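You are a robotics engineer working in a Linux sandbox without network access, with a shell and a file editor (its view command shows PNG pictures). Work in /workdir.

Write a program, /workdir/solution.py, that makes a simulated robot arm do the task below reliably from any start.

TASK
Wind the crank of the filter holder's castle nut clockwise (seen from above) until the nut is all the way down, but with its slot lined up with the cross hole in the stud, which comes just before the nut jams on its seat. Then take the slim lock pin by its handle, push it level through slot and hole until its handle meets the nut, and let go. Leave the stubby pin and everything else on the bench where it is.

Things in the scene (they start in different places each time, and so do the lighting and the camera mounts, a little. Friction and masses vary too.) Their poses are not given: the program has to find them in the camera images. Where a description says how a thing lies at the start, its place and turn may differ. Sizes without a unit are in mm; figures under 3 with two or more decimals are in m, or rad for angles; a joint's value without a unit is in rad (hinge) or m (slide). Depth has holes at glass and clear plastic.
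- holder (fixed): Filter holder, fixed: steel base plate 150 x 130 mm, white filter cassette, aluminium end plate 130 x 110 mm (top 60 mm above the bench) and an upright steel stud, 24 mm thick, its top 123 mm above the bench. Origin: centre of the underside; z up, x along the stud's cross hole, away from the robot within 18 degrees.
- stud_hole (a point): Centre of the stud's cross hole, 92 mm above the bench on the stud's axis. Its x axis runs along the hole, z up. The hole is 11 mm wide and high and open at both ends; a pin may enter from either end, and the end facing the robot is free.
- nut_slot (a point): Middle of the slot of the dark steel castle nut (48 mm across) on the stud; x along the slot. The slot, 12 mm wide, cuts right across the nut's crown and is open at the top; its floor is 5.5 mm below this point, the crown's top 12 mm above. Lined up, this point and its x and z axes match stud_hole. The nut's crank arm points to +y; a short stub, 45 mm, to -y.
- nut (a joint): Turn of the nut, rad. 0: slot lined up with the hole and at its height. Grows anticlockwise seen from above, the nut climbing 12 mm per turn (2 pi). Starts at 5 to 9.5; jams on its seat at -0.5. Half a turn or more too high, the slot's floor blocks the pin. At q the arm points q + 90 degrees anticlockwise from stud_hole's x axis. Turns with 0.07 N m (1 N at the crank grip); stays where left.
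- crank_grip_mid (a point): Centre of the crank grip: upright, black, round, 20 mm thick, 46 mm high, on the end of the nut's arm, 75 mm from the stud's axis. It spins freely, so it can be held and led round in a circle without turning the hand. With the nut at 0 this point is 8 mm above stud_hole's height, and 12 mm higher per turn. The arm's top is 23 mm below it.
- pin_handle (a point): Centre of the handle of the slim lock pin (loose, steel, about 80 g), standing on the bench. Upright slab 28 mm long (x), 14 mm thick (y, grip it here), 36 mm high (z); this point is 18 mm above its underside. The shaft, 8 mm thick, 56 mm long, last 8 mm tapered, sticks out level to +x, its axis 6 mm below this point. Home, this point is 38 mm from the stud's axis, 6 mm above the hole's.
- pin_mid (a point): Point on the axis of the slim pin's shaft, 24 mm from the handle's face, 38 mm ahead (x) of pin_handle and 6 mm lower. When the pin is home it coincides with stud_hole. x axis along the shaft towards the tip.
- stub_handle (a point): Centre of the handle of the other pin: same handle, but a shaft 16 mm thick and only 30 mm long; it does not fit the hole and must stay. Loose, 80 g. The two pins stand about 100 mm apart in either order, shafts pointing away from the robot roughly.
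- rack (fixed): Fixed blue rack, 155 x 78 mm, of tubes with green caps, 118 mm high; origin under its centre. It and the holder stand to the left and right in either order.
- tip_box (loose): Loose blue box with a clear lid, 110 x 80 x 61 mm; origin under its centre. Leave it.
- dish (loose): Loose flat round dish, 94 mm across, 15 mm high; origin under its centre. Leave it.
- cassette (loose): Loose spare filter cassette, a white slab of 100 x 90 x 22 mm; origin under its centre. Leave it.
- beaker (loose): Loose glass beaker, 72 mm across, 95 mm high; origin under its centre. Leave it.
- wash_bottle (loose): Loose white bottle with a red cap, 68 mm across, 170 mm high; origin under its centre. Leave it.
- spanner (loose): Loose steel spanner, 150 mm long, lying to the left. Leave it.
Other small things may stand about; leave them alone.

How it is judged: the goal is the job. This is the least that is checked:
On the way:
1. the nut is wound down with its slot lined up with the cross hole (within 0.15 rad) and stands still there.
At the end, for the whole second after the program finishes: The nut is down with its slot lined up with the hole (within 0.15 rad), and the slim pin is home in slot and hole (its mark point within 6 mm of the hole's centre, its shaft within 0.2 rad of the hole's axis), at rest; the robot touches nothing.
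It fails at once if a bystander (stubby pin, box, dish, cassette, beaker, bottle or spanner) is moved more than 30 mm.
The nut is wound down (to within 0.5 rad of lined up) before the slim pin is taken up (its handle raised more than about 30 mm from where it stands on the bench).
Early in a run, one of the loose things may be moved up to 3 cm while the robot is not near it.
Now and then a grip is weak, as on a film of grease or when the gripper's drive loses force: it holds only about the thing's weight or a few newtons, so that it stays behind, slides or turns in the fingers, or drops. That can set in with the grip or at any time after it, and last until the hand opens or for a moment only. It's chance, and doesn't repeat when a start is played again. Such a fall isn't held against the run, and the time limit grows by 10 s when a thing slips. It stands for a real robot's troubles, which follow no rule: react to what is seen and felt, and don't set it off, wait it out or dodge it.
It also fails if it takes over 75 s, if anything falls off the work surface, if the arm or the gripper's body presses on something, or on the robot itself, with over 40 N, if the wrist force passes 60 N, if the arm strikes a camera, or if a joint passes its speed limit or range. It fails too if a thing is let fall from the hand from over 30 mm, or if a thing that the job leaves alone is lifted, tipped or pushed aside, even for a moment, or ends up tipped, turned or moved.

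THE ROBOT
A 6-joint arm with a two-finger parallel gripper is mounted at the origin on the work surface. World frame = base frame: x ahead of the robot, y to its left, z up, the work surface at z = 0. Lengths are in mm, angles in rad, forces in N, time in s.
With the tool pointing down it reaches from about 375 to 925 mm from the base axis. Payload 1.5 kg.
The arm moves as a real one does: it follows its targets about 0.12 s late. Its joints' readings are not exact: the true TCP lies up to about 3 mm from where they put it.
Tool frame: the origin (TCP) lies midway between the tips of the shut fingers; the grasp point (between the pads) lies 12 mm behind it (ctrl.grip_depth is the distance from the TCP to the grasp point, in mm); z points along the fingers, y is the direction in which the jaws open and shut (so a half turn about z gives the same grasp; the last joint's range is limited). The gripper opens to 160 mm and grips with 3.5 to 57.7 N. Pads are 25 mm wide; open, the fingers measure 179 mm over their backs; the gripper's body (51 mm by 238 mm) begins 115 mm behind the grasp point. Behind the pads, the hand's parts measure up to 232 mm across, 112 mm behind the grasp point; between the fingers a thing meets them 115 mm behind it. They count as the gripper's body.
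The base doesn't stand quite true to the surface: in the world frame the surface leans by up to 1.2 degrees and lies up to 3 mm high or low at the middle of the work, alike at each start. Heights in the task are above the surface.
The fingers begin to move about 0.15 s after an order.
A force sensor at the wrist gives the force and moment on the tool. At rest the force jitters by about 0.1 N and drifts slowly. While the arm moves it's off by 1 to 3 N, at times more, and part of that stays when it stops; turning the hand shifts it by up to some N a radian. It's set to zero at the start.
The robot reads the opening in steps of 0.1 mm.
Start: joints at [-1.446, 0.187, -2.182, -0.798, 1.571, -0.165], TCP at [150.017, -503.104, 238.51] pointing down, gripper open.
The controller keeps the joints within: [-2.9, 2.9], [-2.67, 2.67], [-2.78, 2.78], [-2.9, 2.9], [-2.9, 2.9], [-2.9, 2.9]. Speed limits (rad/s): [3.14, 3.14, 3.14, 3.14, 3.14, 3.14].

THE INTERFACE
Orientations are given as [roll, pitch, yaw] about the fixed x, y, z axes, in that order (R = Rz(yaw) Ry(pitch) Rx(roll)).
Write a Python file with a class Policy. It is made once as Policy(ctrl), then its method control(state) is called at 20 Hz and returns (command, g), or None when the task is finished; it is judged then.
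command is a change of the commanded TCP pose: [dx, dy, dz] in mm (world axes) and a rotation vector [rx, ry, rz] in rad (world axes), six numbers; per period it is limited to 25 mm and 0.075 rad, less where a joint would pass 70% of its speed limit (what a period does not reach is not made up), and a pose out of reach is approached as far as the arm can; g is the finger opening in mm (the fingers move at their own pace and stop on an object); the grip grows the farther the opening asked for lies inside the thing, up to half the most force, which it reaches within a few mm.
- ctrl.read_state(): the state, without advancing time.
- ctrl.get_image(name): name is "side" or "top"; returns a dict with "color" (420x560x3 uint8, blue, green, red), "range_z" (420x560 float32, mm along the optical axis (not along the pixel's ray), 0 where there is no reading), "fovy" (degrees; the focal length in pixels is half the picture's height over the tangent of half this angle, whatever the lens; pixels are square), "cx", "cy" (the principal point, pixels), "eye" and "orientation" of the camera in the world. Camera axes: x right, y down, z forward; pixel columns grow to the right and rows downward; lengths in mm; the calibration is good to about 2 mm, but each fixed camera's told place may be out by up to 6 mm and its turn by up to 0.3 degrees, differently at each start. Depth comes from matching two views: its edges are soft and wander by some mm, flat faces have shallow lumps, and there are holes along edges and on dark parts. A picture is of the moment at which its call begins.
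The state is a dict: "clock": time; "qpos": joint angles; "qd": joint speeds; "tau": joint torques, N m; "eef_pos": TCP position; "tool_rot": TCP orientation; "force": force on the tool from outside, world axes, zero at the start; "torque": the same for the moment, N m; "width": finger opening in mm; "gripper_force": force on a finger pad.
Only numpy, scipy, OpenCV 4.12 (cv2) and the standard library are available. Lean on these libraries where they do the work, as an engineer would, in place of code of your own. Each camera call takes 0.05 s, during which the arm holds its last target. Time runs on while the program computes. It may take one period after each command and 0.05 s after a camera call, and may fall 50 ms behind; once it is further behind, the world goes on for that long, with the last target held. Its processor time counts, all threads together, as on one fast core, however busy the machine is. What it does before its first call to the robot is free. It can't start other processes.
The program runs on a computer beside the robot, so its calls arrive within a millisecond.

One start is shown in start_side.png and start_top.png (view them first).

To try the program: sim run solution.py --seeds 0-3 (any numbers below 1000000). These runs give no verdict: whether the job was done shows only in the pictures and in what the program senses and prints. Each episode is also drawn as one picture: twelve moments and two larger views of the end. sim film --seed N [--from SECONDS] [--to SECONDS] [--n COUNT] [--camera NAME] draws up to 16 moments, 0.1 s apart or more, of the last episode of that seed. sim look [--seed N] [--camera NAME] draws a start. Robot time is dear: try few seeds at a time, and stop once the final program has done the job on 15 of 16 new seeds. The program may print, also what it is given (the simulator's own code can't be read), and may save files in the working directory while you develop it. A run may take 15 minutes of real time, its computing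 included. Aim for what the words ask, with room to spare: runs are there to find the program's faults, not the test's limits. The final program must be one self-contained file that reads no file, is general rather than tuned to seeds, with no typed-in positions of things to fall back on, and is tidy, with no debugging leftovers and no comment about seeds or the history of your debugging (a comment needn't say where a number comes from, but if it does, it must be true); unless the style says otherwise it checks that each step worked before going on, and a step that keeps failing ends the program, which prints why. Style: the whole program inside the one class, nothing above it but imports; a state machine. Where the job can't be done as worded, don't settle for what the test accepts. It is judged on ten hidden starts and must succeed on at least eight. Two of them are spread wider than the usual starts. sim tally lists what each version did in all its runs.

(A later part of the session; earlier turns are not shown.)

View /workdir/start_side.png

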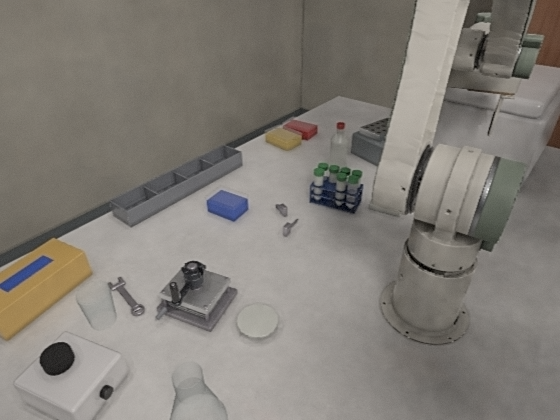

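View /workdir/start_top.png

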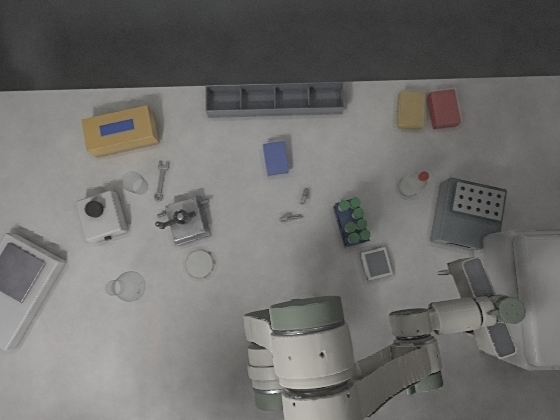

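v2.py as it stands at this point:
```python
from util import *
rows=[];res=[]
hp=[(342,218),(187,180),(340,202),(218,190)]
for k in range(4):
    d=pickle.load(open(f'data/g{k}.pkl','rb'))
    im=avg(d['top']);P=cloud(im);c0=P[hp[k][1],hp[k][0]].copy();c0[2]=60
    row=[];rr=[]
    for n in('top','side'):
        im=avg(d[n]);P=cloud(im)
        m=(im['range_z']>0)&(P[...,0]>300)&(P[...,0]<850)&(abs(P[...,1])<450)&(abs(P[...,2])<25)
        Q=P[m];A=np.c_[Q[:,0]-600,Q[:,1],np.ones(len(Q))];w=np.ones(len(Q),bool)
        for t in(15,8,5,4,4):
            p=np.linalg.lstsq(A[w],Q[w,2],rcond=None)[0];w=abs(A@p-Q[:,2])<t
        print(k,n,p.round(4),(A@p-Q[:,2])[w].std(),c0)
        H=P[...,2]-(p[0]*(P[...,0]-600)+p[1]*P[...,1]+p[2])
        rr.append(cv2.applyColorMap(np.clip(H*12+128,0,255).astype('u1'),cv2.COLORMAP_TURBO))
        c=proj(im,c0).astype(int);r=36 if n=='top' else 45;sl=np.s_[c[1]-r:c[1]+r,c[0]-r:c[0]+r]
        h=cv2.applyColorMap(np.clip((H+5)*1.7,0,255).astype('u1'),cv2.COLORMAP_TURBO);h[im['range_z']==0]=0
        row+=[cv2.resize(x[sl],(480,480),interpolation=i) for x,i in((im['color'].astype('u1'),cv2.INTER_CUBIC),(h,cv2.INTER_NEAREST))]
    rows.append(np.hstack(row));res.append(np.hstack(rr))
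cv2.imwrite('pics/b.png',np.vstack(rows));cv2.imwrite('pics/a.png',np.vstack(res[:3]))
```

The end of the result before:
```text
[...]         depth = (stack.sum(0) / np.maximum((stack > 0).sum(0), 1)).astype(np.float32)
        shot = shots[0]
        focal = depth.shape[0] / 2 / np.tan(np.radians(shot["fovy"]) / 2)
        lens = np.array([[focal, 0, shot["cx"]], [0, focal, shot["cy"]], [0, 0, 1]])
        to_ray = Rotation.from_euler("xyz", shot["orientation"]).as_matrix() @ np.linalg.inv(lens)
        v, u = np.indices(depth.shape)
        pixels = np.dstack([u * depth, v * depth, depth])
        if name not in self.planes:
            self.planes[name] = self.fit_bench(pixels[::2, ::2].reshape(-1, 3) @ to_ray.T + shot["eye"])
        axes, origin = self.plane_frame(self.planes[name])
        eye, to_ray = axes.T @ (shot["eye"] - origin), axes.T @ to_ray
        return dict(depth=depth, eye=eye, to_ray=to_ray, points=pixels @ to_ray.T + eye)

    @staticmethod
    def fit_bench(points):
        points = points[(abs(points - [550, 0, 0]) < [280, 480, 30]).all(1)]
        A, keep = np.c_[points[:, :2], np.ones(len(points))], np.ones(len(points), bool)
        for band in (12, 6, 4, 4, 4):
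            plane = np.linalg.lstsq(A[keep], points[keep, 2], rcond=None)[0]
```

```bash
cd /workdir; sim run solution.py --seeds 100-107
```

```text
seed 100: ran (42.41 s, 0.41 s of it while the program computed)
  peaks (forces smoothed over 0.04 s; joint_speed as a share of its limit): {'wrist_N': 13.76, 'joint_speed': 0.45}
  printed:
    The nut is down and the pin is home.
seed 101: ran (44.08 s, 0.42 s of it while the program computed)
  peaks (forces smoothed over 0.04 s; joint_speed as a share of its limit): {'wrist_N': 14.68, 'joint_speed': 0.49}
  printed:
    The nut is down and the pin is home.
seed 102: ran (43.05 s, 0.35 s of it while the program computed)
  peaks (forces smoothed over 0.04 s; joint_speed as a share of its limit): {'wrist_N': 15.65, 'joint_speed': 0.56}
  printed:
    The nut is down and the pin is home.
seed 103: ran (42.98 s, 0.42 s of it while the program computed)
  peaks (forces smoothed over 0.04 s; joint_speed as a share of its limit): {'wrist_N': 14.1, 'joint_speed': 0.49}
  printed:
    The nut is down and the pin is home.
seed 104: ran (41.66 s, 0.36 s of it while the program computed)
  peaks (forces smoothed over 0.04 s; joint_speed as a share of its limit): {'wrist_N': 21.77, 'joint_speed': 0.56}
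  printed:
    The nut is down and the pin is home.
seed 105: ran (46.17 s, 0.37 s of it while the program computed)
  peaks (forces smoothed over 0.04 s; joint_speed as a share of its limit): {'wrist_N': 10.34, 'joint_speed': 0.49}
  printed:
    The nut is down and the pin is home.
seed 106: ran (45.95 s, 0.35 s of it while the program computed)
  peaks (forces smoothed over 0.04 s; joint_speed as a share of its limit): {'wrist_N': 11.93, 'joint_speed': 0.57}
  printed:
    The nut is down and the pin is home.
seed 107: ran (43.38 s, 0.38 s of it while the program computed)
  peaks (forces smoothed over 0.04 s; joint_speed as a share of its limit): {'wrist_N': 11.99, 'joint_speed': 0.4}
  printed:
    The nut is down and the pin is home.
seed 100 drawn, picture: /workdir/pics/film_38_100.png
seed 101 drawn, picture: /workdir/pics/film_38_101.png
seed 102 drawn, picture: /workdir/pics/film_38_102.png
seed 103 drawn, picture: /workdir/pics/film_38_103.png
seed 104 drawn, picture: /workdir/pics/film_38_104.png
seed 105 drawn, picture: /workdir/pics/film_38_105.png
seed 106 drawn, picture: /workdir/pics/film_38_106.png
seed 107 drawn, picture: /workdir/pics/film_38_107.png
8 run
```

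```bash
cd /workdir; sim run solution.py --seeds 108-115 | grep -v drawn; cat > ends.py <<'E'
import cv2,glob,numpy as np,sys
o=[]
for s in range(int(sys.argv[1]),int(sys.argv[2])+1):
    im=cv2.imread(sorted(glob.glob(f'pics/film_*_{s}.png'))[-1])
    a=cv2.resize(im[675+125:675+305,130:490],None,fx=1.4,fy=1.4,interpolation=2)
    b=cv2.resize(im[675+130:675+310,680:1040],None,fx=1.4,fy=1.4,interpolation=2)
    cv2.putText(a,str(s),(5,20),0,.7,(0,255,255),2);o.append(np.hstack([a,b]))
cv2.imwrite('pics/a.png',np.vstack([np.hstack(o[i:i+2]) for i in range(0,len(o),2)]))
E
python3 ends.py 100 115
```

View /workdir/pics/a.png

```text
seed 108: ran (44.56 s, 0.36 s of it while the program computed)
  peaks (forces smoothed over 0.04 s; joint_speed as a share of its limit): {'wrist_N': 16.79, 'joint_speed': 0.39}
  printed:
    The nut is down and the pin is home.
seed 109: ran (43.88 s, 0.38 s of it while the program computed)
  peaks (forces smoothed over 0.04 s; joint_speed as a share of its limit): {'wrist_N': 15.65, 'joint_speed': 0.54}
  printed:
    The nut is down and the pin is home.
seed 110: ran (47.79 s, 0.49 s of it while the program computed)
  peaks (forces smoothed over 0.04 s; joint_speed as a share of its limit): {'wrist_N': 18.34, 'joint_speed': 0.56}
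  printed:
    The nut is down and the pin is home.
seed 111: ran (49.46 s, 0.36 s of it while the program computed)
  peaks (forces smoothed over 0.04 s; joint_speed as a share of its limit): {'wrist_N': 12.92, 'joint_speed': 0.54}
  printed:
    41.9 s: the pin is short of home; trying again.
    The nut is down and the pin is home.
seed 112: ran (44.11 s, 0.36 s of it while the program computed)
  peaks (forces smoothed over 0.04 s; joint_speed as a share of its limit): {'wrist_N': 15.25, 'joint_speed': 0.46}
  printed:
    The nut is down and the pin is home.
seed 113: ran (44.3 s, 0.25 s of it while the program computed)
  peaks (forces smoothed over 0.04 s; joint_speed as a share of its limit): {'wrist_N': 16.49, 'joint_speed': 0.46}
  printed:
    The nut is down and the pin is home.
seed 114: ran (44.57 s, 0.42 s of it while the program computed)
  peaks (forces smoothed over 0.04 s; joint_speed as a share of its limit): {'wrist_N': 15.69, 'joint_speed': 0.45}
  printed:
    The nut is down and the pin is home.
seed 115: ran (72.64 s, 0.44 s of it while the program computed)
  peaks (forces smoothed over 0.04 s; joint_speed as a share of its limit): {'wrist_N': 27.5, 'joint_speed': 0.44}
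  printed:
    40.8 s: the pin slipped in the fingers; trying again.
    The nut is down and the pin is home.
8 run
```

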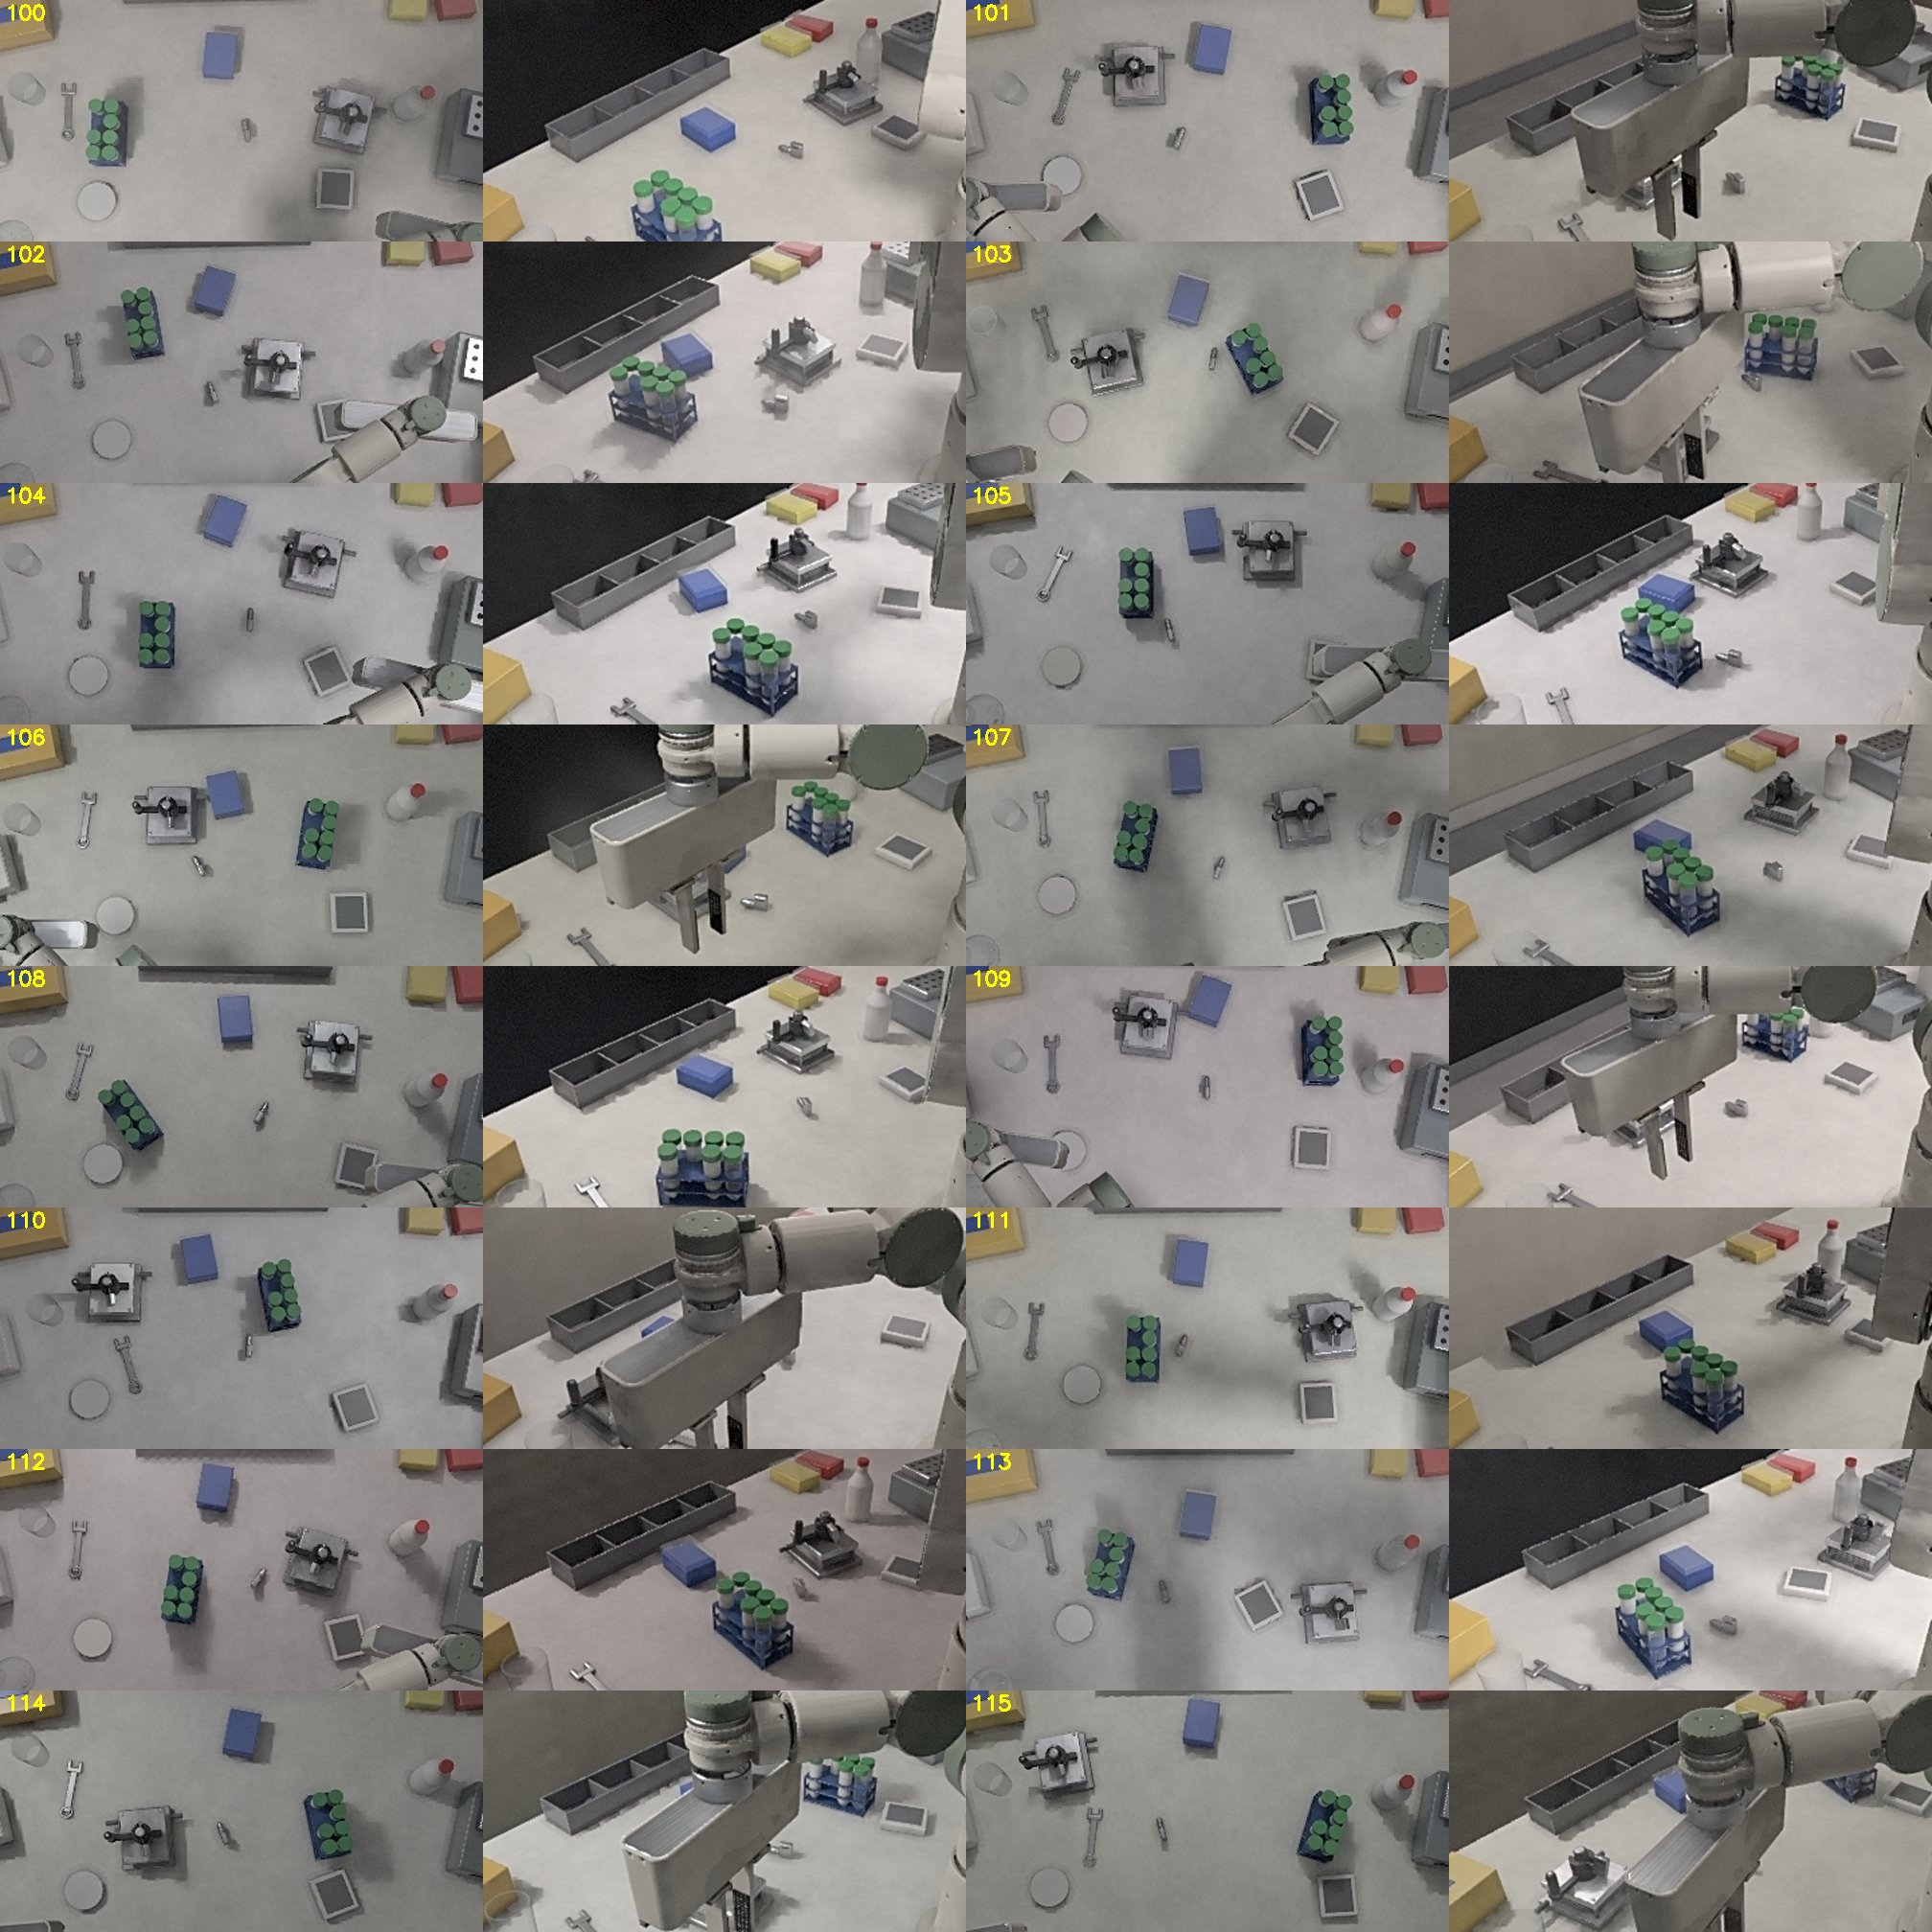

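```bash
cd /workdir; sim film --seed 115 --from 34 --to 50 --n 12; sim tally | tail -25; python3 - <<'E'
import cv2,glob,numpy as np
o=[]
for s in range(100,116):
    im=cv2.imread(sorted(glob.glob(f'pics/film_*_{s}.png'))[-1]).astype(int)
    a,b=im[:225,:300],im[450:675,900:1200]
    d=np.clip(abs(a-b).max(2)*4,0,255).astype('u1');v=(a*.6).astype('u1');v[...,2]=np.maximum(v[...,2],d)
    v=cv2.resize(v[50:210,10:230],None,fx=2.1,fy=2.1);cv2.putText(v,str(s),(5,20),0,.7,(0,255,255),2);o.append(v)
cv2.imwrite('pics/a.png',np.vstack([np.hstack(o[i:i+4]) for i in range(0,16,4)]))
E
grep -n -i "seed\|dbg\|debug\|pickle\|open(" solution.py; awk 'length>120' solution.py | wc -l; ls pics | grep part
```

View /workdir/pics/a.png

```text
picture: /workdir/pics/part_1_115.png
versions 1-6: 19 runs
version 7, dev.py: 1 runs, on seeds 9; peak wrist force 46 N, highest fall 99 mm, largest shift of a thing to be left alone 0 mm
version 8, dev.py: 1 runs, on seeds 10; peak wrist force 16 N, highest fall 22 mm, largest shift of a thing to be left alone 0 mm
version 9, dev.py: 1 runs, on seeds 9; peak wrist force 22 N, highest fall 88 mm, largest shift of a thing to be left alone 0 mm
version 10, dev.py: 1 runs, on seeds 0; peak wrist force 20 N, highest fall 24 mm, largest shift of a thing to be left alone 0 mm
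version 11, dev.py: 1 runs, on seeds 11; peak wrist force 33 N, highest fall 2 mm, largest shift of a thing to be left alone 0 mm
version 12, dev.py: 1 runs, on seeds 9; peak wrist force 30 N, highest fall 88 mm, largest shift of a thing to be left alone 0 mm
version 13, dev.py: 1 runs, on seeds 12; peak wrist force 13 N, highest fall 0 mm, largest shift of a thing to be left alone 0 mm
version 14, dev.py: 1 runs, on seeds 13; peak wrist force 16 N, highest fall 90 mm, largest shift of a thing to be left alone 0 mm
version 15, dev.py: 1 runs, on seeds 9; peak wrist force 48 N, highest fall 111 mm, largest shift of a thing to be left alone 0 mm
version 16, dev.py: 1 runs, on seeds 14; peak wrist force 18 N, highest fall 71 mm, largest shift of a thing to be left alone 0 mm
version 17, dev.py: 1 runs, on seeds 9; peak wrist force 18 N, highest fall 110 mm, largest shift of a thing to be left alone 0 mm
version 18, solution.py as it stands: 16 runs, on seeds 100-115; peak wrist force 28 N, highest fall 0 mm, largest shift of a thing to be left alone 7 mm
0
part_0_9.png
part_1_115.png
```

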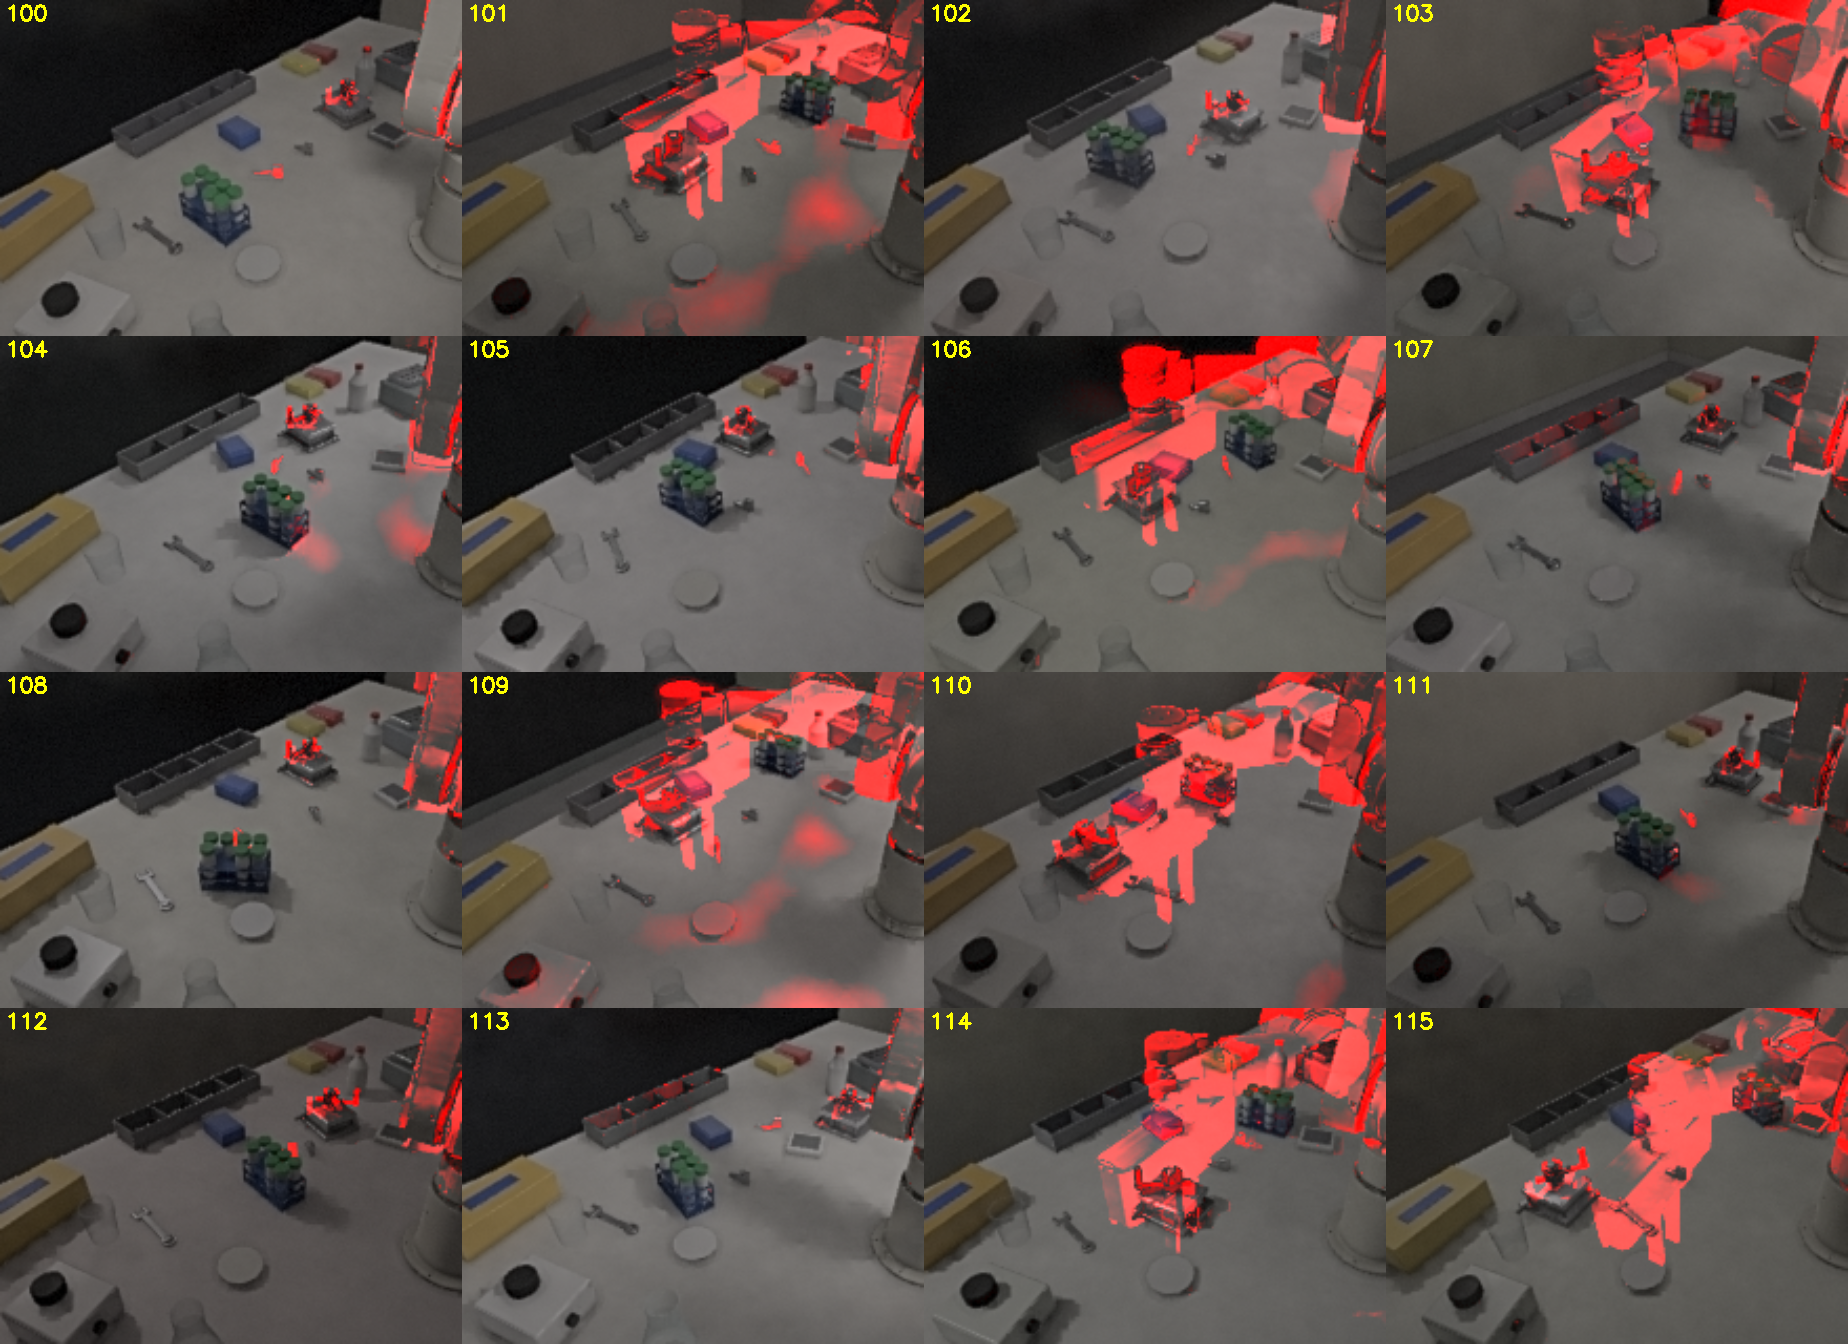

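```bash
cd /workdir; for s in $(seq 100 115); do sim film --seed $s --from 0 --to 99 --n 2 --camera top; done; python3 -c "
import cv2,glob
for f in sorted(glob.glob('pics/part_*_100.png')):print(f,cv2.imread(f).shape)"; sim tally | head; sim tally --help
```

View /workdir/pics/part_1_115.png

```text
picture: /workdir/pics/part_2_100.png
picture: /workdir/pics/part_3_101.png
picture: /workdir/pics/part_4_102.png
picture: /workdir/pics/part_5_103.png
picture: /workdir/pics/part_6_104.png
picture: /workdir/pics/part_7_105.png
picture: /workdir/pics/part_8_106.png
picture: /workdir/pics/part_9_107.png
picture: /workdir/pics/part_10_108.png
picture: /workdir/pics/part_11_109.png
picture: /workdir/pics/part_12_110.png
picture: /workdir/pics/part_13_111.png
picture: /workdir/pics/part_14_112.png
picture: /workdir/pics/part_15_113.png
picture: /workdir/pics/part_16_114.png
picture: /workdir/pics/part_17_115.png
pics/part_2_100.png (450, 1200, 3)
versions 1-6: 19 runs
version 7, dev.py: 1 runs, on seeds 9; peak wrist force 46 N, highest fall 99 mm, largest shift of a thing to be left alone 0 mm
version 8, dev.py: 1 runs, on seeds 10; peak wrist force 16 N, highest fall 22 mm, largest shift of a thing to be left alone 0 mm
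version 9, dev.py: 1 runs, on seeds 9; peak wrist force 22 N, highest fall 88 mm, largest shift of a thing to be left alone 0 mm
version 10, dev.py: 1 runs, on seeds 0; peak wrist force 20 N, highest fall 24 mm, largest shift of a thing to be left alone 0 mm
version 11, dev.py: 1 runs, on seeds 11; peak wrist force 33 N, highest fall 2 mm, largest shift of a thing to be left alone 0 mm
version 12, dev.py: 1 runs, on seeds 9; peak wrist force 30 N, highest fall 88 mm, largest shift of a thing to be left alone 0 mm
version 13, dev.py: 1 runs, on seeds 12; peak wrist force 13 N, highest fall 0 mm, largest shift of a thing to be left alone 0 mm
version 14, dev.py: 1 runs, on seeds 13; peak wrist force 16 N, highest fall 90 mm, largest shift of a thing to be left alone 0 mm
version 15, dev.py: 1 runs, on seeds 9; peak wrist force 48 N, highest fall 111 mm, largest shift of a thing to be left alone 0 mm
usage: sim tally [-h] [program]

positional arguments:
  program

options:
  -h, --help  show this help message and exit
```

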